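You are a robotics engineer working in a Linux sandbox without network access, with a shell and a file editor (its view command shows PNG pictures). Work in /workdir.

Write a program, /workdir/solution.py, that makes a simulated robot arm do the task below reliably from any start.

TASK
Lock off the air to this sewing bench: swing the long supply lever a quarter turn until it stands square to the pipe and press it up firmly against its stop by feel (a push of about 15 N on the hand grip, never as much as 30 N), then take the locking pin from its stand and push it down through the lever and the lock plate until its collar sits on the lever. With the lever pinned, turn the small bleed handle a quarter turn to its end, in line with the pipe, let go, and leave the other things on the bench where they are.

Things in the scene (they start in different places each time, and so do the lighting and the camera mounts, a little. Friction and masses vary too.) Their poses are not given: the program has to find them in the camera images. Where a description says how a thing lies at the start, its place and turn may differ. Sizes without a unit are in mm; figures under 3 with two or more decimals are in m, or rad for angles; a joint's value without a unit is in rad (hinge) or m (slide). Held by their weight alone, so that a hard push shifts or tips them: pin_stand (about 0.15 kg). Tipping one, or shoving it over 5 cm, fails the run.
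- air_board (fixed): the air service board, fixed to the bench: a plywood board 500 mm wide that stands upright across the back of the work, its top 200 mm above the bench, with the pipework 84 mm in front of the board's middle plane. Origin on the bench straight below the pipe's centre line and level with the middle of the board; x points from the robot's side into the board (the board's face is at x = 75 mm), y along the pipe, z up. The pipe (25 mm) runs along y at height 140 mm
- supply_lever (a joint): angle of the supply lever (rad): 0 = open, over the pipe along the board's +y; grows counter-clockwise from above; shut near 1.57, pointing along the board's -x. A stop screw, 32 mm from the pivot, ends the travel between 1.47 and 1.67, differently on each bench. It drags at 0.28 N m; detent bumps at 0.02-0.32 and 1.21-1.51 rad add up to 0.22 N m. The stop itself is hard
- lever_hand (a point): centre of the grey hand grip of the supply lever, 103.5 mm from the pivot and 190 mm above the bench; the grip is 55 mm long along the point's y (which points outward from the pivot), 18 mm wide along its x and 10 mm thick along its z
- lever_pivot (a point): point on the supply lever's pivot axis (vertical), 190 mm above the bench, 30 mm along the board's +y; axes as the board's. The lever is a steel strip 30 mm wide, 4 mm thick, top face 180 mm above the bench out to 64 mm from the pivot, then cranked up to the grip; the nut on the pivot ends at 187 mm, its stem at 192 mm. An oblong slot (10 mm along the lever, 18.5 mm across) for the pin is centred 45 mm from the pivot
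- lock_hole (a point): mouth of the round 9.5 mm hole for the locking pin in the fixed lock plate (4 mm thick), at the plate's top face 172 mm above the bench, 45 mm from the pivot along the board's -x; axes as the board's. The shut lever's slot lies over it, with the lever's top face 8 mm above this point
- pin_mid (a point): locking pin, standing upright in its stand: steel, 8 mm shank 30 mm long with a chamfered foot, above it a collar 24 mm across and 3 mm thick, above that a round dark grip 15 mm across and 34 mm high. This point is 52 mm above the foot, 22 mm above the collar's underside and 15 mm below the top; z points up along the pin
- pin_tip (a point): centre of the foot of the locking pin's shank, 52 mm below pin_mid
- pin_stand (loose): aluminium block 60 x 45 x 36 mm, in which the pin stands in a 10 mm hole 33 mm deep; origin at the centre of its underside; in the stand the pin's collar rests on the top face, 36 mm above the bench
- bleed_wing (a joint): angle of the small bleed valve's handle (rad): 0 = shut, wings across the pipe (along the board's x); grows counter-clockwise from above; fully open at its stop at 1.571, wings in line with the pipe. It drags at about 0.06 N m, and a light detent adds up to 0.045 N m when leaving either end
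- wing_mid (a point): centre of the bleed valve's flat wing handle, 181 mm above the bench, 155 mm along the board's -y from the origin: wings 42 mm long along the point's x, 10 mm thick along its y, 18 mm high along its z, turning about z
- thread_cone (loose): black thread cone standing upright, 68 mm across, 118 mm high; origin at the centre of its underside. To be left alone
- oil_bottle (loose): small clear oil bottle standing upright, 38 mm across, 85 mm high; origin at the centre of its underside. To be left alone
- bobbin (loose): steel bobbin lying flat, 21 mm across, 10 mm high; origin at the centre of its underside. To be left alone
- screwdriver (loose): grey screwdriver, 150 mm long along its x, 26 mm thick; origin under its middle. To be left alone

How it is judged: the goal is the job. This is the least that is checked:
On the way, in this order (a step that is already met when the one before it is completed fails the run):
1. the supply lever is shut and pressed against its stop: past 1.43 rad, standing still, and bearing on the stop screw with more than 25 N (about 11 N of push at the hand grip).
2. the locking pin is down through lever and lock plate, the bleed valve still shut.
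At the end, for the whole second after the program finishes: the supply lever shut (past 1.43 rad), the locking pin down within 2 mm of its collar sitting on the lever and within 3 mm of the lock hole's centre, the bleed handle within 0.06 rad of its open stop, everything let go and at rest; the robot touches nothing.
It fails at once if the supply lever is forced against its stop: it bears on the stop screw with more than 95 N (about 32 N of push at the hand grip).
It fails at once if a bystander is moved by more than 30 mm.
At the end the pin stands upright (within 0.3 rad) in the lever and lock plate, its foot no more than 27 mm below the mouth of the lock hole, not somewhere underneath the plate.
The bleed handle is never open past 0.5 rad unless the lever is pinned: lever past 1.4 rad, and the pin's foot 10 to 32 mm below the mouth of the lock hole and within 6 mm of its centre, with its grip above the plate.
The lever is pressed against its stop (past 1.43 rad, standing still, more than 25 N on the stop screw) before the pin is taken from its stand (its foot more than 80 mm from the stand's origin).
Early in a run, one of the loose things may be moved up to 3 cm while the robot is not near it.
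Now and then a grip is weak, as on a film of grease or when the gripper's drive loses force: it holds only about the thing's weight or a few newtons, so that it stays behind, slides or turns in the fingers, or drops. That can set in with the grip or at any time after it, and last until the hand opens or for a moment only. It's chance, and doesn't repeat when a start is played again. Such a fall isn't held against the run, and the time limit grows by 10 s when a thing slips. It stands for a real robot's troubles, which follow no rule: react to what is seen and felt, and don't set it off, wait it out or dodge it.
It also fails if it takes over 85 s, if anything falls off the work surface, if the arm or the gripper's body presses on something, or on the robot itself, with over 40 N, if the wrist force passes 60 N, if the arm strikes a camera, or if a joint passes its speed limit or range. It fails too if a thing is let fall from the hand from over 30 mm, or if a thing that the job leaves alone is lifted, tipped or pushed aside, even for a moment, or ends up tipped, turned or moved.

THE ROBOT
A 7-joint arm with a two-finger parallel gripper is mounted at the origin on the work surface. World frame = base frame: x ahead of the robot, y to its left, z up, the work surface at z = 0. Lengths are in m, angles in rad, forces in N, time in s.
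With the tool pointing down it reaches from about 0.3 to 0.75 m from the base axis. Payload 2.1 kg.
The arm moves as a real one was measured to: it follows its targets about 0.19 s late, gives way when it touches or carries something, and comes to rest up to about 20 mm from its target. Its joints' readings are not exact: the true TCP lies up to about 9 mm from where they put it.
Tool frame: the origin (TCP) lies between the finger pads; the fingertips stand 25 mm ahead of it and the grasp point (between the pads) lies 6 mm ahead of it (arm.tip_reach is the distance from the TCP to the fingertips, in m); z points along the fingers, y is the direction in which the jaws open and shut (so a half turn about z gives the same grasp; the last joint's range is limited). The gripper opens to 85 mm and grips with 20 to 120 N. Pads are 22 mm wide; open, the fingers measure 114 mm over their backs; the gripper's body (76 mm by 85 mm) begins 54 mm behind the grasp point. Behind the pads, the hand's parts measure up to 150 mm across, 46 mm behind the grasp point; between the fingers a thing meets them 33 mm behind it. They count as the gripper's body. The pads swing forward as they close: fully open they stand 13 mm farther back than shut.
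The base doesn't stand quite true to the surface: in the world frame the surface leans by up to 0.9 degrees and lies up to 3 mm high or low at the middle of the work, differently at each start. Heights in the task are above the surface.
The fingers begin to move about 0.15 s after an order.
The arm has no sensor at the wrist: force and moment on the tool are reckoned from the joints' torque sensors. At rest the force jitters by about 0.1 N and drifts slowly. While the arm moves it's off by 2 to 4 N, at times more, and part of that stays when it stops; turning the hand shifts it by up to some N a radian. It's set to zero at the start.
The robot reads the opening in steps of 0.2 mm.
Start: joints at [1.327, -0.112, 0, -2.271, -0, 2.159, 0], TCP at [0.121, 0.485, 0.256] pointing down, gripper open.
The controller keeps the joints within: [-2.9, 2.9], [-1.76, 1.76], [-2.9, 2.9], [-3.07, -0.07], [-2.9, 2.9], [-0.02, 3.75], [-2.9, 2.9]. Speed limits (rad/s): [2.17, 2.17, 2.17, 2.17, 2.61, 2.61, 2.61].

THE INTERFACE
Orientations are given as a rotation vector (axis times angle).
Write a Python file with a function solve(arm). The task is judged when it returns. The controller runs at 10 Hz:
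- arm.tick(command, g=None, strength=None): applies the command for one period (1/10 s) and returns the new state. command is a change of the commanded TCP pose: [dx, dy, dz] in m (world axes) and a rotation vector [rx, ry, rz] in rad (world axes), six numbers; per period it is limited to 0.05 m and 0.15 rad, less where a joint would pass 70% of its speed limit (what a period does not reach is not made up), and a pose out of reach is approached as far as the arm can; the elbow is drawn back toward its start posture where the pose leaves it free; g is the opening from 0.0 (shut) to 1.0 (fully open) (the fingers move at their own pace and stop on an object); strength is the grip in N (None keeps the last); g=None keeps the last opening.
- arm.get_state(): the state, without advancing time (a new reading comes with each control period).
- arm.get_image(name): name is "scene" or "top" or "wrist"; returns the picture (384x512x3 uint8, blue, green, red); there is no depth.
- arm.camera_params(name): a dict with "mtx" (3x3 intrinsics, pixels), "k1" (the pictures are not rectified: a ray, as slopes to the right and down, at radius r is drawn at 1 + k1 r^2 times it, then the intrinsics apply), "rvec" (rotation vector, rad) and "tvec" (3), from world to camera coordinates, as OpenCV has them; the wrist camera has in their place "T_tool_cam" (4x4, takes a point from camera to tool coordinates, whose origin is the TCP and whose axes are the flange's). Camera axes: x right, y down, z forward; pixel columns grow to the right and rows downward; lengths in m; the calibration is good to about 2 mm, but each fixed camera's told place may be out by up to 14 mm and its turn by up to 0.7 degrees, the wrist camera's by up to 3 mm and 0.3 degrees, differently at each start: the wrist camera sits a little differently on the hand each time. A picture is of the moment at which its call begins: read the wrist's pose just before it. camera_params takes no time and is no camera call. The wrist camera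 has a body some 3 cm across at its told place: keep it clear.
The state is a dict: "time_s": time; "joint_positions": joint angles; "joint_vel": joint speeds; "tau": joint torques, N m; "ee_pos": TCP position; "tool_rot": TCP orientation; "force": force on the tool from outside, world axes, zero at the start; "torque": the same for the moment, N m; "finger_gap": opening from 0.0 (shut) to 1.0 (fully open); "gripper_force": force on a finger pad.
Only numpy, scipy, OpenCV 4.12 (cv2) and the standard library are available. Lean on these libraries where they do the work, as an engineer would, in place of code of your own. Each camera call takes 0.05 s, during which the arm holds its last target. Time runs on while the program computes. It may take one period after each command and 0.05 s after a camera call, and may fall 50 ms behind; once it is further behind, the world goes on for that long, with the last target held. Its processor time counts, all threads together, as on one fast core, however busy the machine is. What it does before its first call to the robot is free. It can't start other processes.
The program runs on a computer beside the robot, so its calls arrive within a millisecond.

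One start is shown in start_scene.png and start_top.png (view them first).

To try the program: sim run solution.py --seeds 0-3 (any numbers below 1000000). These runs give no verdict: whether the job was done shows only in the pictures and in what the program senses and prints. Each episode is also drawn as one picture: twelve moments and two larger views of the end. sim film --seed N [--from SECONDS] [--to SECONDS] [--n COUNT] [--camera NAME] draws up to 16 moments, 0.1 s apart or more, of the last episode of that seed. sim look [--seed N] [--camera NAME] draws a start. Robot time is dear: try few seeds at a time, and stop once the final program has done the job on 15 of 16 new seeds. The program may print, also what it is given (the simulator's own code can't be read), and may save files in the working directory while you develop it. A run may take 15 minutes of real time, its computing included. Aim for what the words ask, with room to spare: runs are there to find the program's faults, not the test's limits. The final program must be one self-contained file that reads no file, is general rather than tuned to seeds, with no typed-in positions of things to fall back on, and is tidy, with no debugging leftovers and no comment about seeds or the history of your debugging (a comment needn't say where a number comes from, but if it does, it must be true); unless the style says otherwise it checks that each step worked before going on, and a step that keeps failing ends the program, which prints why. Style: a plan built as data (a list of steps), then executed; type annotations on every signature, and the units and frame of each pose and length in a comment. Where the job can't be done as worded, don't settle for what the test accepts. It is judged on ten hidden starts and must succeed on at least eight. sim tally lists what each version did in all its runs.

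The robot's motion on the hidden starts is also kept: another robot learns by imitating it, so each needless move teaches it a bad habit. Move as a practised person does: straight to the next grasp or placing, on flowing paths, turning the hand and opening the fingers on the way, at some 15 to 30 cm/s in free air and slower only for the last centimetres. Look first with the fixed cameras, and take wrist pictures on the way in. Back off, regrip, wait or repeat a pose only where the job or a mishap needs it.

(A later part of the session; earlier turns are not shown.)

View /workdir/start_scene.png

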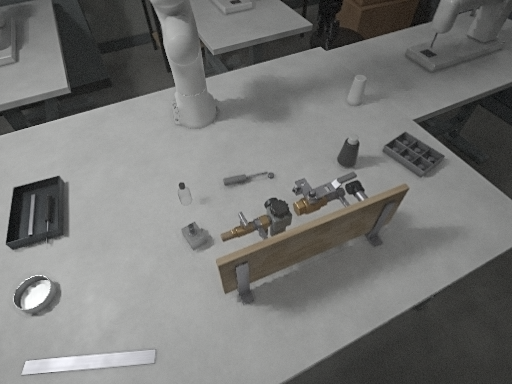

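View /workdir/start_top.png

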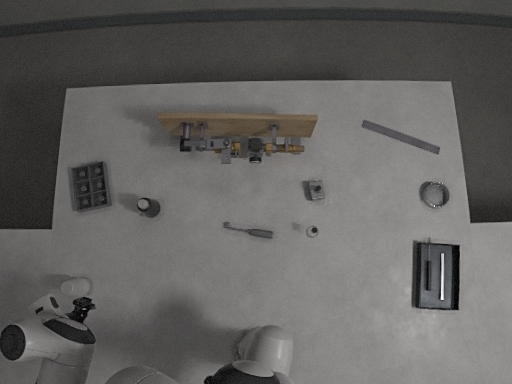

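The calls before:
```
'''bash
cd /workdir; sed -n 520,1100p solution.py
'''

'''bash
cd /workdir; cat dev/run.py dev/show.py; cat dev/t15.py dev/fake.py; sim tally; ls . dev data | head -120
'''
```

```text
        """A fixed camera's picture, placed in the world."""
        lens = self.arm.camera_params(name)
        pose = np.linalg.inv(transform(lens["tvec"], lens["rvec"]))
        return View(self.arm.get_image(name), lens["mtx"], lens["k1"], pose)

    def step(self, aim: Array, free: bool = True, push: Any = (0, 0, 0)) -> None:
        """Spend one period following the recent aims' mean; free is False in contact; push is in N, world."""
        self.aim = aim
        self.trail = [(aim, self.period), *self.trail[:5]]
        stances, periods = zip(*self.trail)
        target = np.diff(np.minimum(np.cumsum([0, *periods]), BLEND)) @ np.array(stances) / BLEND
        self.period = TICK
        self.servo(target, free, np.asarray(push, float))

    def servo(self, target: Array, free: bool, push: Array) -> None:
        """Command a stance, offset by what it takes to overcome friction and to give the push (N, world)."""
        tcp, speeds, wanted = self.state["ee_pos"], self.state["joint_vel"], attitude(target)
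        jac = jacobian(self.state["joint_positions"], tcp)
        inverse = np.linalg.pinv(jac)
        twist = (wanted * Rotation.from_rotvec(self.state["tool_rot"]).inv()).as_rotvec()
        ahead, self.target = 2 * target[:3] - self.target[:3], target
        to_go = inverse @ np.r_[ahead - tcp, twist - np.clip(twist, -0.006, 0.006)] - 0.12 * speeds
        way = np.clip(to_go / (0.002 if free else 0.008), -1, 1)
        self.effort *= np.where((self.effort * way >= 0) & free, 1.0, 0.5)
        if free:
            self.effort = np.clip(self.effort + 0.08 * FRICTION * way * (np.abs(speeds) < 0.012),
                                  -0.8 * FRICTION, 0.8 * FRICTION)
        torque = 0.8 * FRICTION * way + self.effort - BIAS + jac[:3].T @ (push + SAG * UP)
        offset = jac @ np.linalg.solve(JOINT_STIFFNESS + jac.T @ TOOL_STIFFNESS @ jac, torque)
        place, turn = self.sent
        change = np.r_[target[:3] + offset[:3] - place,
                       (Rotation.from_rotvec(offset[3:]) * wanted * turn.inv()).as_rotvec()]
        change /= max(1.0, np.linalg.norm(change[:3]) / 0.048, np.linalg.norm(change[3:]) / 0.145,
                      np.abs(inverse[:4] @ change).max() / 0.135, np.abs(inverse[4:] @ change).max() / 0.165)
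        self.sent = place + change[:3], Rotation.from_rotvec(change[3:]) * turn
        self.state = self.arm.tick(change, self.opening / FULL_GAP, self.strength)

    def move(self, goal: Goal, speed: float, watch: Optional[Callable[[], None]] = None,
             guard: float = 25.0) -> None:
        """Lead toward a goal at a speed (m/s) without stopping there; a rise in force over guard (N) fails."""
        calm, arrived = self.state["force"], False
        while not arrived:
            rest = goal() - self.aim
            duration = max(np.linalg.norm(rest[:3]) / speed, np.linalg.norm(rest[3:]) / TURN_RATE, self.period)
            arrived = duration == self.period
            self.step(self.aim + rest * self.period / duration)
            if np.linalg.norm(self.state["force"] - calm) > guard:
                raise StepFailed("the hand met something on its way")
            calm = 0.9 * calm + 0.1 * self.state["force"]
            if watch:
                watch()

    def reach(self, goal: Goal, level: float, height: float, watch: Optional[Callable[[], None]] = None,
              patience: float = 2.0) -> bool:
        """Keep at a goal until the tool is within a level and a vertical distance (m) of it, or time (s) is up."""
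        for _ in range(round(patience / TICK)):
            miss = goal() - self.stance()
            if np.hypot(*miss[:2]) < level and abs(miss[2]) < height:
                return True
            self.move(goal, NEAR, watch)
        return False

    def grip(self, opening: float, strength: float = 40.0) -> float:
        """Stand still while the fingers go to an opening (m) or stop on something; returns the gap (m)."""
        self.opening, self.strength = opening, strength
        for count in range(15):
            before = self.gap()
            self.step(self.aim, free=False)
            if abs(self.gap() - opening) < 0.004 or (count > 2 and abs(self.gap() - before) < 0.0005):
                break
        return self.gap()


# ---------------------------------------------------------------- the job

HANDLE_LEVEL = 0.202  # m, board z of the TCP holding the lever or the wing
CLEAR = 0.036         # m above that, where the fingertips pass over all of the board
OVER_THINGS = 0.140   # m over the bench, where nothing loose reaches
PIN_HOLD = 0.062      # m, pin z of the TCP holding the pin
PIN_GRIP = 50.0       # N
PRESS = 16.0          # N, at the lever's hand grip
LEVER_DRAG = 3.0      # N, at the lever's hand grip

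# Standard deviations of the board's state (m, rad): before a wrist picture, and as it seems
# to drift per 3 cm that the tool travels, the joints' readings being inexact.
BOARD_DOUBT = np.array([0.02, 0.02, 0.008, 0.007, 0.007, 0.015, 0.04, 0.04])
BOARD_DRIFT = np.array([0.0007, 0.0007, 0.0005, 0.0015, 0.0015, 0.002, 0.002, 0.005])
# The same for the held pin's state: as gripped, between pictures, and after a slip.
PIN_DOUBT = np.array([0.0012, 0.0005, 0.001, 0.02, 0.005])
PIN_DRIFT = np.array([0.0001, 0.0001, 0.0003, 0.002, 0.001])
PIN_SLIP = np.array([0.0015, 0.0003, 0.010, 0.15, 0.003])
# Where to try the pin's foot, in turn, should it not go in: m, along the board's x and y from the hole.
PROBES = MM * np.array([(0, 0), (1.5, 0), (-1.5, 0), (0, 1.5), (0, -1.5), (3, 0), (-3, 0), (4.5, 0), (-4.5, 0)])


class Job:
    """What is known of the bench, and the steps that change it."""

    def __init__(self, arm: Any) -> None:
        self.hand = Hand(arm)
        self.board: Thing
        self.top_board: Array     # the board's state as the top camera put it
        self.stands: list[Array]  # the stand's possible states as the top camera put them, best first
        self.stand: Thing
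        self.pin: Thing           # in the tool frame, while it is held
        self.pinned = False
        self.photo_time = -1.0    # s, of the last wrist picture
        self.board_seen_from = self.hand.stance()

    # -- looking

    def due(self, interval: float) -> bool:
        """Whether an interval (s) has passed since the last wrist picture; if so, one is counted as taken."""
        if self.hand.state["time_s"] - self.photo_time < interval - 0.01:
            return False
        self.photo_time = self.hand.state["time_s"]
        return True

    def covers(self) -> list[Array]:
        """Point clouds (m, world) of the fingers, and of the pin once it sits in the lever."""
        covers = finger_covers(self.hand.pose(), self.hand.gap())
        if self.pinned:
            covers += [apply(self.board.poses()[0], SEAT + part.cloud) for part in PIN_PARTS[:-1]]
        return covers

    def track_board(self, view: View, covers: Sequence[Array]) -> Match:
        """Refit the board to a wrist picture, searching about if the plain fit is poor."""
        board, stance = self.board, self.hand.stance()
        travel = np.linalg.norm((stance - self.board_seen_from) * [1, 1, 1, 0.1, 0.3, 0.3])
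        board.spread = np.hypot(board.spread, BOARD_DRIFT * min(travel / 0.03, 4.0))
        self.board_seen_from = stance
        match = board.fit(view, covers)
        if not board.sightings or match.share() < 0.7:
            span = (0.008, 0.008, 0.0) if board.sightings else (0.034, 0.034, 0.006)
            other = board.fit(view, covers, start=board.search(view, covers, span, 0.002))
            match = max(match, other, key=Match.share)
        if match.share() > 0.6 and (match.line.names != "plank").sum() > (40 if board.sightings else 100):
            board.accept(match, 0.4 * BOARD_DRIFT)
        return match

    def survey(self) -> None:
        """Find the board and the stand with the fixed cameras, and the wrist camera's seat from the pads."""
        hand = self.hand
        top, scene, wrist = hand.fixed_photo("top"), hand.fixed_photo("scene"), hand.photo()
        self.top_board, aside = find_board(top, scene)
        self.board = Thing(BOARD_PARTS, place_board, (self.top_board + aside) / 2, BOARD_DOUBT.copy())
        ahead = top.mask([box((260, 700), (-500, 500), (60,))])  # mm, world
        pipework = top.mask([apply(place_board(self.top_board)[0], np.vstack(
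            [PLANK.cloud, box((-18, 18), (-215, 185), (125, 190)), box((-58,), (15, 45), (172,))]))])
        self.stands = find_stands(top, ahead > pipework, 0.0)
        if not self.stands:
            raise StepFailed("no pin stand in the top picture")
        wrist.pose = hand.camera
        pads = Thing(PAD_PARTS, place_pads, np.zeros(3), np.full(3, 0.003))
        match = pads.fit(wrist, [], start=pads.search(wrist, [], (0.004, 0.004, 0.002), 0.0007))
        if match.share() < 0.6:
            raise StepFailed("the finger pads are not to be made out in the wrist picture")
        hand.camera = transform(-match.state) @ hand.camera

    # -- shared moves

    def bench(self) -> float:
        """The bench's world z (m) under the board."""
        return self.board.state[2] - LEVER_TOP

    def lift_clear(self, watch: Optional[Callable[[], None]] = None) -> None:
        """Rise straight up, if need be, until the fingertips pass over all of the board."""
        rise = self.bench() + HANDLE_LEVEL + CLEAR - self.hand.aim[2]
        if rise > 0:
            above = raised(self.hand.aim, rise)
            self.hand.move(lambda: above, min(NEAR + rise, FAST), watch)

    def route(self, low: Goal, high: Goal, points: Array) -> tuple[Goal, Goal]:
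        """Corners of the shortest clear way between a stance down by the bench and one up over the board.

        The way runs straight up from the low stance to the first corner, aslant to the second, and
        level to the high stance; points (m, tool frame) are what has to be kept clear.
        """
        def corners(level: float, share: float) -> tuple[Goal, Goal]:
            def over() -> Array:
                return raised(low(), level - low()[2])

            def brow() -> Array:
                return high() + share * (raised(low(), high()[2] - low()[2]) - high())
            return over, brow

        lowest = self.bench() + OVER_THINGS - attitude(low()).apply(points)[:, 2].min()
        for level in np.linspace(lowest, high()[2], 3, endpoint=False):
            for share in (0.0, 0.25, 0.5):
                over, brow = corners(level, share)
                if clearance(self.board.poses()[0], over(), brow(), points) > 0.010:
                    return over, brow
        return corners(high()[2], 0.5)

    def straddle(self, goal: Goal, opening: float) -> None:
        """Come down with the fingers at an opening (m) on either side of a handle at the goal stance."""
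        hand, seen = self.hand, self.board.sightings

        def watch() -> None:
            if np.linalg.norm((goal() - hand.stance())[:3]) < 0.14 and self.due(0.25):
                self.track_board(hand.photo(), self.covers())

        self.lift_clear()
        hand.opening = opening
        far = np.linalg.norm((goal() - hand.aim)[:2])
        hand.move(lambda: raised(goal(), CLEAR + min(0.12 * far, 0.055)), FAST, watch)
        hand.reach(lambda: raised(goal(), CLEAR), 0.015, 0.06, watch)
        for _ in range(8):
            if self.board.sightings > seen:
                break
            hand.move(lambda: raised(goal(), CLEAR), NEAR, watch)
        else:
            raise StepFailed("the wrist camera does not make out the board")
        hand.move(goal, NEAR, watch, guard=12.0)
        if not hand.reach(goal, 0.003, 0.010, watch):
            raise StepFailed("the hand did not get down to the handle")

    def let_go(self) -> None:
        """After a failed step: stop, and open the fingers where they are."""
        self.hand.halt()
        self.hand.grip(0.042)

    # -- the lever

    def at_lever(self, angle: float) -> Array:
        """The stance that holds the lever's hand grip at a lever angle (rad)."""
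        lever = self.board.poses()[0] @ transform(PIVOT, angle * UP)
        return np.r_[apply(lever, [0, LEVER_ARM, HANDLE_LEVEL]), self.board.state[YAW] + angle - np.pi / 2, 0, 0]

    def feel_lever(self) -> tuple[float, float]:
        """The hand's angle about the pivot (rad), and the raw reading of its push to shut (N at the hand grip)."""
        board, state = self.board.poses()[0], self.hand.state
        x, y, _ = apply(np.linalg.inv(board) @ self.hand.pose(), 0.012 * UP) - PIVOT
        moment = np.cross(state["ee_pos"] - apply(board, PIVOT), state["force"]) + state["torque"]
        return np.arctan2(-x, y), -moment[2] / LEVER_ARM

    def shut_lever(self) -> None:
        """Swing the lever round, feel for its stop and press it there.

        The jaws stay a little wider than the grip, so that the wrist feels the push alone. As the
        reading's zero wanders with the hand's turn, it is taken from the last of the free swing.
        """
        hand, board = self.hand, self.board
        self.straddle(lambda: self.at_lever(board.state[LEVER_ANGLE]), 0.050)
        hand.grip(0.0225, 60.0)
        lead, (angle, reading) = board.state[LEVER_ANGLE], self.feel_lever()
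        swinging, push, held = [reading + LEVER_DRAG], LEVER_DRAG, 0
        for _ in range(100):
            before, (angle, reading) = angle, self.feel_lever()
            felt, still = reading - np.median(swinging[-4:]) + LEVER_DRAG, angle - before < 0.005
            held = held + 1 if still and felt > PRESS - 1.5 else 0
            if held == 5 or felt > 25.0:
                break
            if angle - before > 0.015 and felt < 9.0:
                swinging.append(reading)
            lead = min(lead + TICK * TURN_RATE, max(angle + 0.09, 1.51))
            if (still and lead > angle + 0.06) or felt > PRESS:
                push += np.clip(0.25 * (PRESS - felt), -4.0, 2.0)
            elif not still:
                push = max(push - 1.0, LEVER_DRAG)
            heading = board.state[YAW] + angle
            along = -np.array([np.cos(heading), np.sin(heading), 0])
            hand.step(self.at_lever(lead), False, push * along)
        hand.halt()
        for share in (0.6, 0.2):
            hand.step(hand.aim, False, share * felt * along)
        hand.grip(0.045)
        given = reading - self.feel_lever()[1]
        board.state[LEVER_ANGLE], board.spread[LEVER_ANGLE] = angle - 0.01, 0.04
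        if angle < 1.44 or given < 12.5 or held < 5:
            raise StepFailed(f"the lever stands at {angle:.2f} rad after a push of {given:.0f} N")
        print(f"lever pressed against its stop at {angle:.2f} rad with {given:.0f} N")

    # -- the pin

    def watch_stand(self) -> None:
        """Track the pin in its stand, first seeking it around where it is thought to be."""
        stand = self.stand
        if np.linalg.norm(stand.state[:2] - self.hand.state["ee_pos"][:2]) > 0.12 or not self.due(0.25):
            return
        view, covers = self.hand.photo(), self.covers()
        matches = [stand.fit(view, covers)] if stand.sightings else []
        if not matches or matches[0].share("pin") < 0.6:
            small = view.shrunk(np.linalg.norm(stand.state[:3] + 0.05 * UP - view.pose[:3, 3]) / view.mtx[0, 0] / 0.003)
            around = small.mask([stand.state[:3] + cylinder(2, (0, 0), 55, (55,))])
            for start in find_stands(small, around > small.mask(covers), stand.state[2] - 0.006)[:2]:
                start = stand.search(view, covers, (0.006, 0.006, 0), 0.001, start)
                matches.append(stand.fit(view, covers, (6, 4, 3, 2), start))
        match = max(matches, key=Match.share, default=None)
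        if match and match.share("pin") > 0.55 and match.share("stand") > 0.45:
            stand.accept(match, (0.001, 0.001, 0.0005, 0.01, 0, 0))

    def pin_grasp(self) -> Array:
        """Yaw, pitch and roll (rad) for taking the pin: the plainest that keeps the hand off the pipework."""
        def merit(angles: Array) -> float:
            stance = np.r_[self.stand.state[:3] + PIN_HOLD * UP, angles]
            room = clearance(self.board.poses()[0], stance, raised(stance, 0.14), HAND_POINTS)
            return min(room, 0.020) - 0.004 * abs(angles[0] - self.board.state[YAW]) + 0.02 * angles[1]
        options = [np.array([self.board.state[YAW] + turn, -lean, 0]) for lean in (0, 0.15, 0.3)
                   for turn in (0, 0.4, -0.4, 0.8, -0.8, 1.2, -1.2)]
        return options[0] if merit(options[0]) >= 0.020 else max(options, key=merit)

    def take_pin(self) -> None:
        """Go over the stand, making sure of it on the way, and grip the pin."""
        hand = self.hand
        if not self.stands:
            raise StepFailed("no place is left where the pin could be")
        shift = np.r_[self.board.state[:3] - self.top_board[:3], 0, 0, 0]
        stand = self.stand = Thing(STAND_PARTS, place_stand, self.stands[0] + shift,
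                                   np.array([0.03, 0.03, 0.005, 0.3, 0.0007, 0.0007]))
        angles = self.pin_grasp()

        def goal() -> Array:
            return np.r_[stand.state[:3] + PIN_HOLD * UP, angles]

        hand.opening = 0.045
        if np.linalg.norm((goal() - hand.aim)[:2]) > 0.03:
            self.lift_clear()
            start = hand.aim
            over, brow = self.route(goal, lambda: start, HAND_POINTS)
            hand.move(brow, FAST, self.watch_stand)
            hand.move(over, FAST, self.watch_stand)
        height = max(hand.aim[2] - goal()[2], 0.03)
        for _ in range(12):
            if stand.sightings:
                break
            hand.move(lambda: raised(goal(), height), NEAR, self.watch_stand)
        else:
            self.stands.pop(0)
            raise StepFailed("the pin is not in the place that was tried")
        angles = self.pin_grasp()
        hand.move(lambda: raised(goal(), 0.03), 0.7 * FAST, self.watch_stand)
        hand.reach(lambda: raised(goal(), 0.03), 0.008, 0.07, self.watch_stand)
        hand.move(goal, NEAR, self.watch_stand, guard=12.0)
        arrived = hand.reach(goal, 0.0015, 0.003, self.watch_stand)
        self.stands[0] = stand.state - shift
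        if not arrived:
            raise StepFailed("the hand did not get down to the pin")
        if abs(hand.grip(0.0, PIN_GRIP) - 0.014) > 0.003:
            raise StepFailed(f"the fingers closed to {hand.gap() / MM:.0f} mm, not on the pin")
        middle = apply(np.linalg.inv(hand.pose()), stand.state[:3] + 0.050 * UP) * [1, 0, 1]
        self.pin = Thing(PIN_PARTS, place_held_pin, np.r_[middle, hand.stance()[4], 0], PIN_DOUBT)

    def check_held(self) -> None:
        """Fail if the fingers have closed on nothing."""
        if self.hand.gap() < 0.010:
            raise StepFailed("the pin has slipped from the fingers")

    def track_pin(self, view: View) -> None:
        """Refit the held pin to a wrist picture, seeking it along the fingers if it seems to have slipped."""
        pin, world, view.pose = self.pin, view.pose, self.hand.camera
        covers = [box((-11, 11), (-21, -7), (-15, 24)), box((-19, 19), (-40, -6), (-40, -14))]  # the nearer finger
        match = pin.fit(view, covers)
        if match.share() < 0.62:
            loose = Thing(PIN_PARTS, place_held_pin, pin.state, np.hypot(pin.spread, PIN_SLIP))
            starts = [loose.search(view, covers, (0.003, 0, 0.018), 0.0005, pin.state + [0, 0, 0.008, turn, 0])
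                      for turn in (0, 0.2, -0.2)]
            slipped = max((loose.fit(view, covers, start=start) for start in starts), key=Match.share)
            if slipped.share() > match.share() + 0.1:
                match = slipped
        if match.share() > 0.55:
            pin.accept(match, PIN_DRIFT)
        view.pose = world

    def over_hole(self, height: float, probe: Any = (0, 0)) -> Array:
        """The stance that holds the pin upright with its foot at a height (m) and probe (m) from its seated place."""
        foot = apply(self.board.poses()[0], SEAT + np.r_[probe, height])
        stance = np.r_[foot, self.board.state[YAW], self.pin.state[3], 0]
        actual = stance + np.clip(self.hand.stance() - stance, -0.03, 0.03)
        stance[:3] -= attitude(actual).apply(self.pin.poses()[0][:3, 3])
        return stance

    def watch_pin(self) -> None:
        """Track the held pin, and the board once the hole is near."""
        self.check_held()
        near = np.linalg.norm((self.over_hole(SHANK) - self.hand.stance())[:3]) < 0.09
        if self.due(0.25 if near else 0.35):
            view = self.hand.photo()
            self.track_pin(view)
            if near:
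                pin = self.hand.pose() @ self.pin.poses()[0]
                self.track_board(view, self.covers() + [apply(pin, part.cloud) for part in PIN_PARTS])

    def draw_pin(self) -> None:
        """Start the pin up out of its stand; if the grip gives way meanwhile, set it down again."""
        hand, start = self.hand, self.hand.aim
        for rise in (0.006, 0.013, 0.021, 0.030):
            hand.step(raised(start, rise))
            if hand.state["gripper_force"] < 0.3 * PIN_GRIP:
                hand.halt()
                hand.reach(lambda: start, 0.003, 0.003, patience=1.0)
                raise StepFailed("the grip on the pin is weak")

    def carry_pin(self) -> None:
        """Bring the pin from its stand to just over the lever's slot."""
        hand, start = self.hand, self.hand.aim
        self.draw_pin()
        carried = np.vstack([HAND_POINTS, apply(self.pin.poses()[0], box((-6, 6), (-6, 6), (0, 30)))])
        over, brow = self.route(lambda: start, lambda: self.over_hole(SHANK + 0.032), carried)
        for corner in (over, brow, lambda: self.over_hole(SHANK + 0.032)):
            hand.move(corner, FAST, self.watch_pin)
        hand.reach(lambda: self.over_hole(SHANK + 0.026), 0.03, 0.05, self.watch_pin)
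        hand.move(lambda: self.over_hole(SHANK + 0.006), 0.08, self.watch_pin)

    def push_pin(self, probe: Array) -> float:
        """Line the pin up at a probe (m) and lower it until it meets something; returns its foot's height (m)."""
        hand, ceiling = self.hand, self.hand.aim[2]

        def hover() -> Array:
            stance = self.over_hole(SHANK + 0.004, probe)
            return raised(stance, min(ceiling - stance[2], 0.0))

        hand.reach(hover, 0.0007, 0.003, self.watch_pin, patience=2.5)
        calm = hand.state["force"][2]
        height = hand.aim[2] - self.over_hole(0.0)[2]
        for _ in range(50):
            self.check_held()
            actual, felt = hand.stance()[2] - self.over_hole(0.0)[2], hand.state["force"][2] - calm
            if felt > 5.0 or actual < -0.008:
                break
            entering = actual > 0.019
            height = max(height - TICK * (0.022 if entering else 0.04), actual - 0.014)
            hand.step(self.over_hole(height, probe), free=entering and felt < 2.5)
        return actual

    def insert_pin(self) -> None:
        """Push the pin down until its collar sits on the lever, and let go."""
        hand = self.hand
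        for probe in PROBES:
            height = self.push_pin(probe)
            hand.halt()
            if height < 0.012:
                hand.grip(0.040)
                return
            print(f"the pin's foot caught {height / MM:.0f} mm above its seat")
            hand.move(lambda: self.over_hole(SHANK + 0.004, probe), NEAR, self.watch_pin)
        hand.move(lambda: self.over_hole(SHANK, probe), NEAR)
        raise GiveUp("the pin does not go into the hole")

    def pin_is_seated(self) -> bool:
        """Whether a wrist picture shows the pin down in the lever."""
        seat = apply(self.board.poses()[0], SEAT)
        pin = Thing(PIN_PARTS[:-1], place_stand, np.r_[seat, 0, 0, 0], np.array([0.0015, 0.0015, 0.003, 1, 1, 1]))
        view, covers = self.hand.photo(), self.covers()
        match = pin.fit(view, covers, start=pin.search(view, covers, (0.003, 0.003, 0), 0.0005))
        return match.share() > 0.55 and np.linalg.norm(match.state[:3] - seat) < 0.004

    def confirm_pin(self) -> None:
        """Rise off the pin, and see on the way that it sits in the lever."""
        def watch() -> None:
            self.pinned = self.pinned or (self.due(0.15) and self.pin_is_seated())

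        self.lift_clear(watch)
        above = raised(self.hand.aim, 0.008)
        for _ in range(6):
            self.hand.move(lambda: above, NEAR, watch)
            if self.pinned:
                print("pin seated")
                return
        raise StepFailed("the pin is not to be seen in the lever")

    # -- the bleed valve

    def at_wing(self, angle: float) -> Array:
        """The stance that holds the bleed handle at a wing angle (rad)."""
        return np.r_[apply(self.board.poses()[0], WING_AXIS + HANDLE_LEVEL * UP), self.board.state[YAW] + angle, 0, 0]

    def turn_wing(self) -> bool:
        """Turn the gripped bleed handle to its end; returns whether its stop was felt."""
        hand, board = self.hand, self.board
        lead, torques = board.state[WING_ANGLE], [hand.state["torque"][2]]
        for _ in range(40):
            angle = hand.stance()[3] - board.state[YAW]
            if angle > 1.48 and np.median(torques[-6:]) - torques[-1] > 0.22:
                return hand.gap() < 0.012
            if angle > 1.72:
                break
            lead = min(lead + TICK * TURN_RATE, max(angle + 0.10, 1.56))
            hand.step(self.at_wing(lead), free=False)
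            torques.append(hand.state["torque"][2])
        return False

    def open_bleed(self) -> None:
        """Turn the bleed handle until it is felt to stop, let go, rise clear and see how it stands."""
        hand, board = self.hand, self.board
        self.straddle(lambda: self.at_wing(board.state[WING_ANGLE]), 0.040)
        if abs(hand.grip(0.0, 30.0) - 0.010) > 0.004:
            raise StepFailed(f"the fingers closed to {hand.gap() / MM:.0f} mm, not on the bleed handle")
        stopped = self.turn_wing()
        self.let_go()
        above = raised(hand.aim, 0.045)
        hand.move(lambda: above, 1.3 * NEAR)
        hand.reach(lambda: above, 0.01, 0.012)
        view, covers = hand.photo(), self.covers()
        board.state[WING_ANGLE], board.spread[WING_ANGLE] = np.pi / 2, 0.5
        match = self.track_board(view, covers)
        if not stopped or match.share("wing") < 0.6:
            board.spread[WING_ANGLE] = 0.5
            starts = [np.r_[board.state[:WING_ANGLE], angle] for angle in np.linspace(0, np.pi / 2, 9)]
            match = max((board.fit(view, covers, start=start) for start in starts), key=lambda m: m.share("wing"))
        angle = board.state[WING_ANGLE] = match.state[WING_ANGLE]
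        if angle < np.pi / 2 - (0.1 if stopped else 0.035):
            raise StepFailed(f"the bleed handle stands at {angle:.2f} rad, short of its end")
        print(f"bleed handle at {angle:.2f} rad, its stop {'felt' if stopped else 'not felt'}")


# ---------------------------------------------------------------- the plan

@dataclass(frozen=True)
class Step:
    """One step of the plan."""
    name: str
    action: Callable[[Job], None]
    resume: str  # the step to go on from after this one has failed
    tries: int


PLAN = (
    Step("survey", Job.survey, "survey", 3),
    Step("shut the lever", Job.shut_lever, "shut the lever", 3),
    Step("take the pin", Job.take_pin, "take the pin", 4),
    Step("carry the pin", Job.carry_pin, "take the pin", 4),
    Step("insert the pin", Job.insert_pin, "confirm the pin", 3),
    Step("confirm the pin", Job.confirm_pin, "take the pin", 3),
    Step("open the bleed valve", Job.open_bleed, "open the bleed valve", 3),
)


def solve(arm: Any) -> None:
    """Carry out the plan, going back as it says when a step fails."""
    job, names, failures = Job(arm), [step.name for step in PLAN], Counter()
    position = 0
    while position < len(PLAN):
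        step = PLAN[position]
        try:
            step.action(job)
            position += 1
        except StepFailed as failure:
            failures[step.name] += 1
            print(f"{step.name}: {failure}")
            if isinstance(failure, GiveUp) or failures[step.name] == step.tries:
                print(f"giving up at the step '{step.name}'")
                return
            if position:
                job.let_go()
            position = names.index(step.resume)
```

```text
import sys,pickle,time,traceback; sys.path.insert(0,'/workdir')
import numpy as np, solution as S
LOG=dict(t=[],fits=[],ims=[],steps=[])
class Rec:
    def __init__(s,a): s.a=a;s.tip_reach=a.tip_reach;s.last=None
    def get_state(s): s.last=s.a.get_state();return s.last
    def camera_params(s,n): p=s.a.camera_params(n);LOG[n+'_p']=p;return p
    def get_image(s,n):
        im=s.a.get_image(n);LOG['ims'].append((n,im,s.last));return im
    def tick(s,c,g=None,st=None):
        s.last=s.a.tick(c,g,st);return s.last
_sv=S.Hand.servo
def servo(h,target,free,push):
    _sv(h,target,free,push);LOG['t'].append(dict(target=target,free=free,push=push,s=h.state,st=h.stance(),sent=h.sent,open=h.opening,fn=[f.f_code.co_name for f,_ in traceback.walk_stack(sys._getframe()) if f.f_code.co_name in [p.action.__name__ for p in S.PLAN]][:1]))
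S.Hand.servo=servo
_fit=S.Thing.fit
def fit(th,view,covers,*a,**k):
    m=_fit(th,view,covers,*a,**k)
    LOG['fits'].append(dict(im=len(LOG['ims'])-1,image=view.image,pose=view.pose,mtx=view.mtx,k1=view.k1,covers=covers,place=th.place.__name__,parts=[(p.name,p.cloud,p.body,p.weight,p.solid) for p in th.parts],prior=th.state.copy(),pspread=th.spread.copy(),state=m.state.copy(),spread=m.spread,share=m.share(),names=m.line.names,hits=m.hits,t=R.last['time_s'],tool=(R.last['ee_pos'],R.last['tool_rot'])));return m
S.Thing.fit=fit
def solve(arm):
    global R
    R=Rec(arm)
    try: S.solve(R)
    finally:
        f=f'/workdir/data/r_{int(time.time()*100)%10**8:08d}.pkl';pickle.dump(LOG,open(f,'wb'));print(f)
import sys;sys.path.insert(0,'/workdir')
from c import *
import solution as S
def load(k): 
    return pickle.load(open(sorted(glob.glob('/workdir/data/r_*'))[int(k)] if k.startswith('-') else glob.glob(f'/workdir/data/r_*{k}.pkl')[0],'rb'))
def thing(f): return S.Thing([S.Part(*p) for p in f['parts']],getattr(S,f['place']),f['prior'],f['pspread'])
def view(f): return S.View(f['image'],f['mtx'],f['k1'],f['pose'])
def draw(fs,z=2,crop=None):
    im=cv2.resize(cv2.convertScaleAbs(fs[0]['image'],alpha=1.2),None,fx=z,fy=z,interpolation=cv2.INTER_CUBIC)
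    for k,f in enumerate(fs):
        v=view(f);th=thing(f);line=S.outline(v,th.parts,th.place(f['state']),f['covers'],3.5)
        if len(line.points):
            o,c=S.nearest_edges(v,line,2)
            for p,oo,cc in zip(line.pixels,o,c): cv2.circle(im,tuple(((p+.5)*z-.5).round().astype(int)),1 if z>1 else 0,(0,255,0) if abs(oo)<1.2 and cc>.3 else (0,0,255),-1)
    if crop: im=im[crop[1]*z:crop[3]*z,crop[0]*z:crop[2]*z].copy()
    cv2.putText(im,'%.2f '%fs[0]['t']+' '.join('%.2f'%f['share'] for f in fs),(5,20),0,.6,(0,255,255),1);return im
def mont(ims,n,fn='/tmp/a.png'):
    ims=ims+[ims[0]*0]*(-len(ims)%n);cv2.imwrite(fn,np.vstack([np.hstack(ims[r:r+n]) for r in range(0,len(ims),n)]))
if __name__=='__main__':
    d=load(sys.argv[1]);mode=sys.argv[2];t0,t1=(map(float,sys.argv[3:5]) if len(sys.argv)>4 else (0,999))
    if 'f' in mode:
        for f in d['fits']:
            if t0<=f['t']<=t1:print('%.2f'%f['t'],f['place'][6:],(f['state']*1e3).round(1),'%.2f'%f['share'],len(f['hits']),(f['spread'][:3]*1e3).round(2))
    if 't' in mode:
        for r in d['t']:
            s=r['s']
            if t0<=s['time_s']<=t1:print('%.2f'%s['time_s'],r['fn'][0][:6] if r['fn'] else '',(r['st'][:3]*1e3).round(1),r['st'][3:].round(3),((r['target']-r['st'])[:4]*1e3).round(1),s['force'].round(1),'%.2f'%s['torque'][2],'g%.1f'%(s['finger_gap']*85),'%.0f'%s['gripper_force'],'p%.1f'%np.linalg.norm(r['push']))
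    if 'i' in mode:
        g={}
        for f in d['fits']:
            if t0<=f['t']<=t1:g.setdefault(id(f['image']),[]).append(f)
        g=list(g.values());z=1 if len(g)>9 else 2
        if len(g)>20:g=[g[i] for i in np.linspace(0,len(g)-1,20).astype(int)]
        mont([draw(x,z) for x in g],4 if z==1 else 2 if len(g)<5 else 3)
import sys;sys.path.insert(0,'/workdir')
from fake import *
import solution as S, itertools
from solution import *
X1=np.load('x.npy');X2=np.load('x2.npy')
class F2(Fake):
    def __init__(s,seed):
        super().__init__(seed,[.15,-.05,0,-2.2,0,2.15,0]);r=s.r;x=(X2 if seed%2 else X1).copy();x[6]=.25;x[8]=.3;x[6:13]*=r.uniform(.8,1.2,7);x[27]*=r.uniform(.7,1.3);x[13:20]+=r.normal(0,.06,7);s.X=x[None]
    def camera_params(s,n):return dict(T_tool_cam=np.eye(4))
def make(frac,eps,ki,pred,ob,kp,ff):
    def servo(self,target,free,push):
        tcp, speeds, wanted = self.state["ee_pos"], self.state["joint_vel"], attitude(target)
        jac = jacobian(self.state["joint_positions"], tcp);inverse = np.linalg.pinv(jac)
        twist = (wanted * Rotation.from_rotvec(self.state["tool_rot"]).inv()).as_rotvec()
        vt=inverse[:,:3]@(target[:3]-getattr(self,'lt',target)[:3])/.1;self.lt=target
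        to_go = inverse @ np.r_[target[:3] - tcp, twist - np.clip(twist, -ob, ob)] - pred * speeds+ff*vt
        way = np.clip(to_go / eps, -1, 1)
        self.effort *= np.where((self.effort * way >= 0), 1.0, 0.5)
        self.effort = np.clip(self.effort + ki * FR * way * (np.abs(speeds) < 0.012),-0.8 * FR, 0.8 * FR)
        torque = frac * FR * way + self.effort - BI + jac[:3].T @ (push + 1.9 * UP)
        offset = jac @ np.linalg.solve(KJ + jac.T @ KT @ jac, torque)
        place, turn = self.sent
        change = np.r_[target[:3] + offset[:3] - place,(Rotation.from_rotvec(offset[3:]) * wanted * turn.inv()).as_rotvec()]
        self.sent = place + change[:3], Rotation.from_rotvec(change[3:]) * turn
        self.state = self.arm.tick(change)
    return servo
KJ=np.diag([70.,52,82,36,52,54,16]);KT=np.diag([400.,400,400,13,13,13]);FR=np.array([.48,1.3,.56,1.2,.85,1.8,.56]);BI=np.array([0,.27,0,.52,0,.38,-.07])
def ev(c):
    Hand.servo=make(*c);out=[]
    for seed in range(16):
        h=Hand(F2(seed));g=h.aim.copy();g[3:]=[.15,0,0];g[:3]+=[.03*np.cos(seed),.12*(-1)**(seed//2),0]
        h.move(lambda:g,.26);g=raised(g,-.03);h.move(lambda:g,.08);t0=h.state['time_s'];h.reach(lambda:g,.0007,.004,patience=3);ts=h.state['time_s']-t0;E=[]
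        for i in range(1,13):
            h.step(raised(g,-.0025*i));E.append((h.stance()-g)[:3])
        E=np.array(E)*1e3;m=(E[:,2]<-3)&(E[:,2]>-16);out.append([ts,np.hypot(*E[m,:2].T).max(),np.diff(E[4:,2]).std()])
    out=np.array(out);return c,out.mean(0).round(2),np.percentile(out,90,axis=0).round(2)
import multiprocessing as mp
cfg=list(itertools.product((.65,.8),(.0015,.003),(.08,.15),(.12,),(.004,.01),(0,),(0,.1)))
for o in sorted(mp.get_context('fork').Pool(4).map(ev,cfg),key=lambda o:o[1][1]+o[1][0]/2):print(*o)
from dyn import *
class Fake:
    def __init__(s,seed,q=None):
        r=s.r=np.random.default_rng(seed);x=np.load('/workdir/dev/x.npy');x[6:13]*=r.uniform(.7,1.3,7);x[27]*=r.uniform(.5,1.5);x[13:20]+=r.normal(0,.1,7)
        s.X=x[None];s.q=np.array([q if q is not None else [.15,-.05,0,-2.2,0,2.15,0]]);s.qc=s.q[0].copy();s.v=s.q*0;s.fr=s.q*0;s.t=0;s.prev=s.qc.copy()
    def get_state(s):
        p,R,J=fk(s.q[0],L)
        return dict(time_s=s.t,joint_positions=s.q[0].copy(),joint_vel=s.v[0]+s.r.normal(0,.003,7),ee_pos=p,tool_rot=Rot.from_matrix(R).as_rotvec(),force=np.zeros(3),torque=np.zeros(3),finger_gap=1,gripper_force=0)
    def tick(s,c,g=None,strength=None):
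        p,R,J=fk(s.qc,L);p=p+c[:3];R=Rot.from_rotvec(c[3:])*Rot.from_matrix(R);old=s.qc.copy()
        for _ in range(3):
            pp,RR,J=fk(s.qc,L);s.qc=s.qc+np.linalg.pinv(J)@np.r_[p-pp,(R*Rot.from_matrix(RR).inv()).as_rotvec()]
        J=fk(s.q[0],L)[2];K,D,M,b=mats(s.X,J,mass(s.q[0]));dt=.0125;Ai=np.linalg.inv(M+dt*D+dt*dt*K)
        for k in range(8):
            tt=(k+1)*dt;a=np.clip((tt-s.X[0,5])/.05+.5,0,1);a0=np.clip((tt+.1-s.X[0,5])/.05+.5,0,1)
            cc=s.prev+(old-s.prev)*a0+(s.qc-old)*a
            s.q,s.v=step(s.q,s.v,s.fr,cc[None],K,M,Ai,b,s.X[:,6:13],dt)
        s.prev=old;s.t+=.1
        return s.get_state()
version 1, dev/p0.py: 2 runs, on seeds 0-1; peak wrist force 0 N, highest fall 0 mm, largest shift of a thing to be left alone 0 mm
version 2, dev/p1.py: 2 runs, on seeds 0-1; peak wrist force 1 N, highest fall 0 mm, largest shift of a thing to be left alone 0 mm
version 3, dev/run.py: 1 runs, on seeds 0; peak wrist force 26 N, highest fall 0 mm, largest shift of a thing to be left alone 0 mm
version 4, dev/run.py: 2 runs, on seeds 0-1; peak wrist force 16 N, highest fall 0 mm, largest shift of a thing to be left alone 1 mm
version 5, dev/run.py: 4 runs, on seeds 2-3,29,46; peak wrist force 15 N, highest fall 0 mm, largest shift of a thing to be left alone 2 mm
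The program as it stands hasn't run.
.:
data
dev
pics
solution.py
start_scene.png
start_top.png

data:
p1_1799219802.435.pkl
p1_1799219803.105.pkl
r_22109909.pkl
r_22121126.pkl
r_22121202.pkl
r_22152134.pkl
r_22153208.pkl
r_22153525.pkl
r_22154201.pkl
s0_1799219720.655.pkl
s0_1799219720.738.pkl
t
w

dev:
bundle.py
c.py
cal.py
cal_pad.py
core.py
dyn.py
dyn2.py
fake.py
lib.py
model.py
obs.pkl
p0.py
p1.py
run.py
show.py
t1.py
t10.py
t11.py
t12.py
t13.py
t14.py
t15.py
t16.py
t2.py
t3.py
t4.py
t5.py
t6.py
t7.py
t8.py
t9.py
x.npy
x2.npy
```

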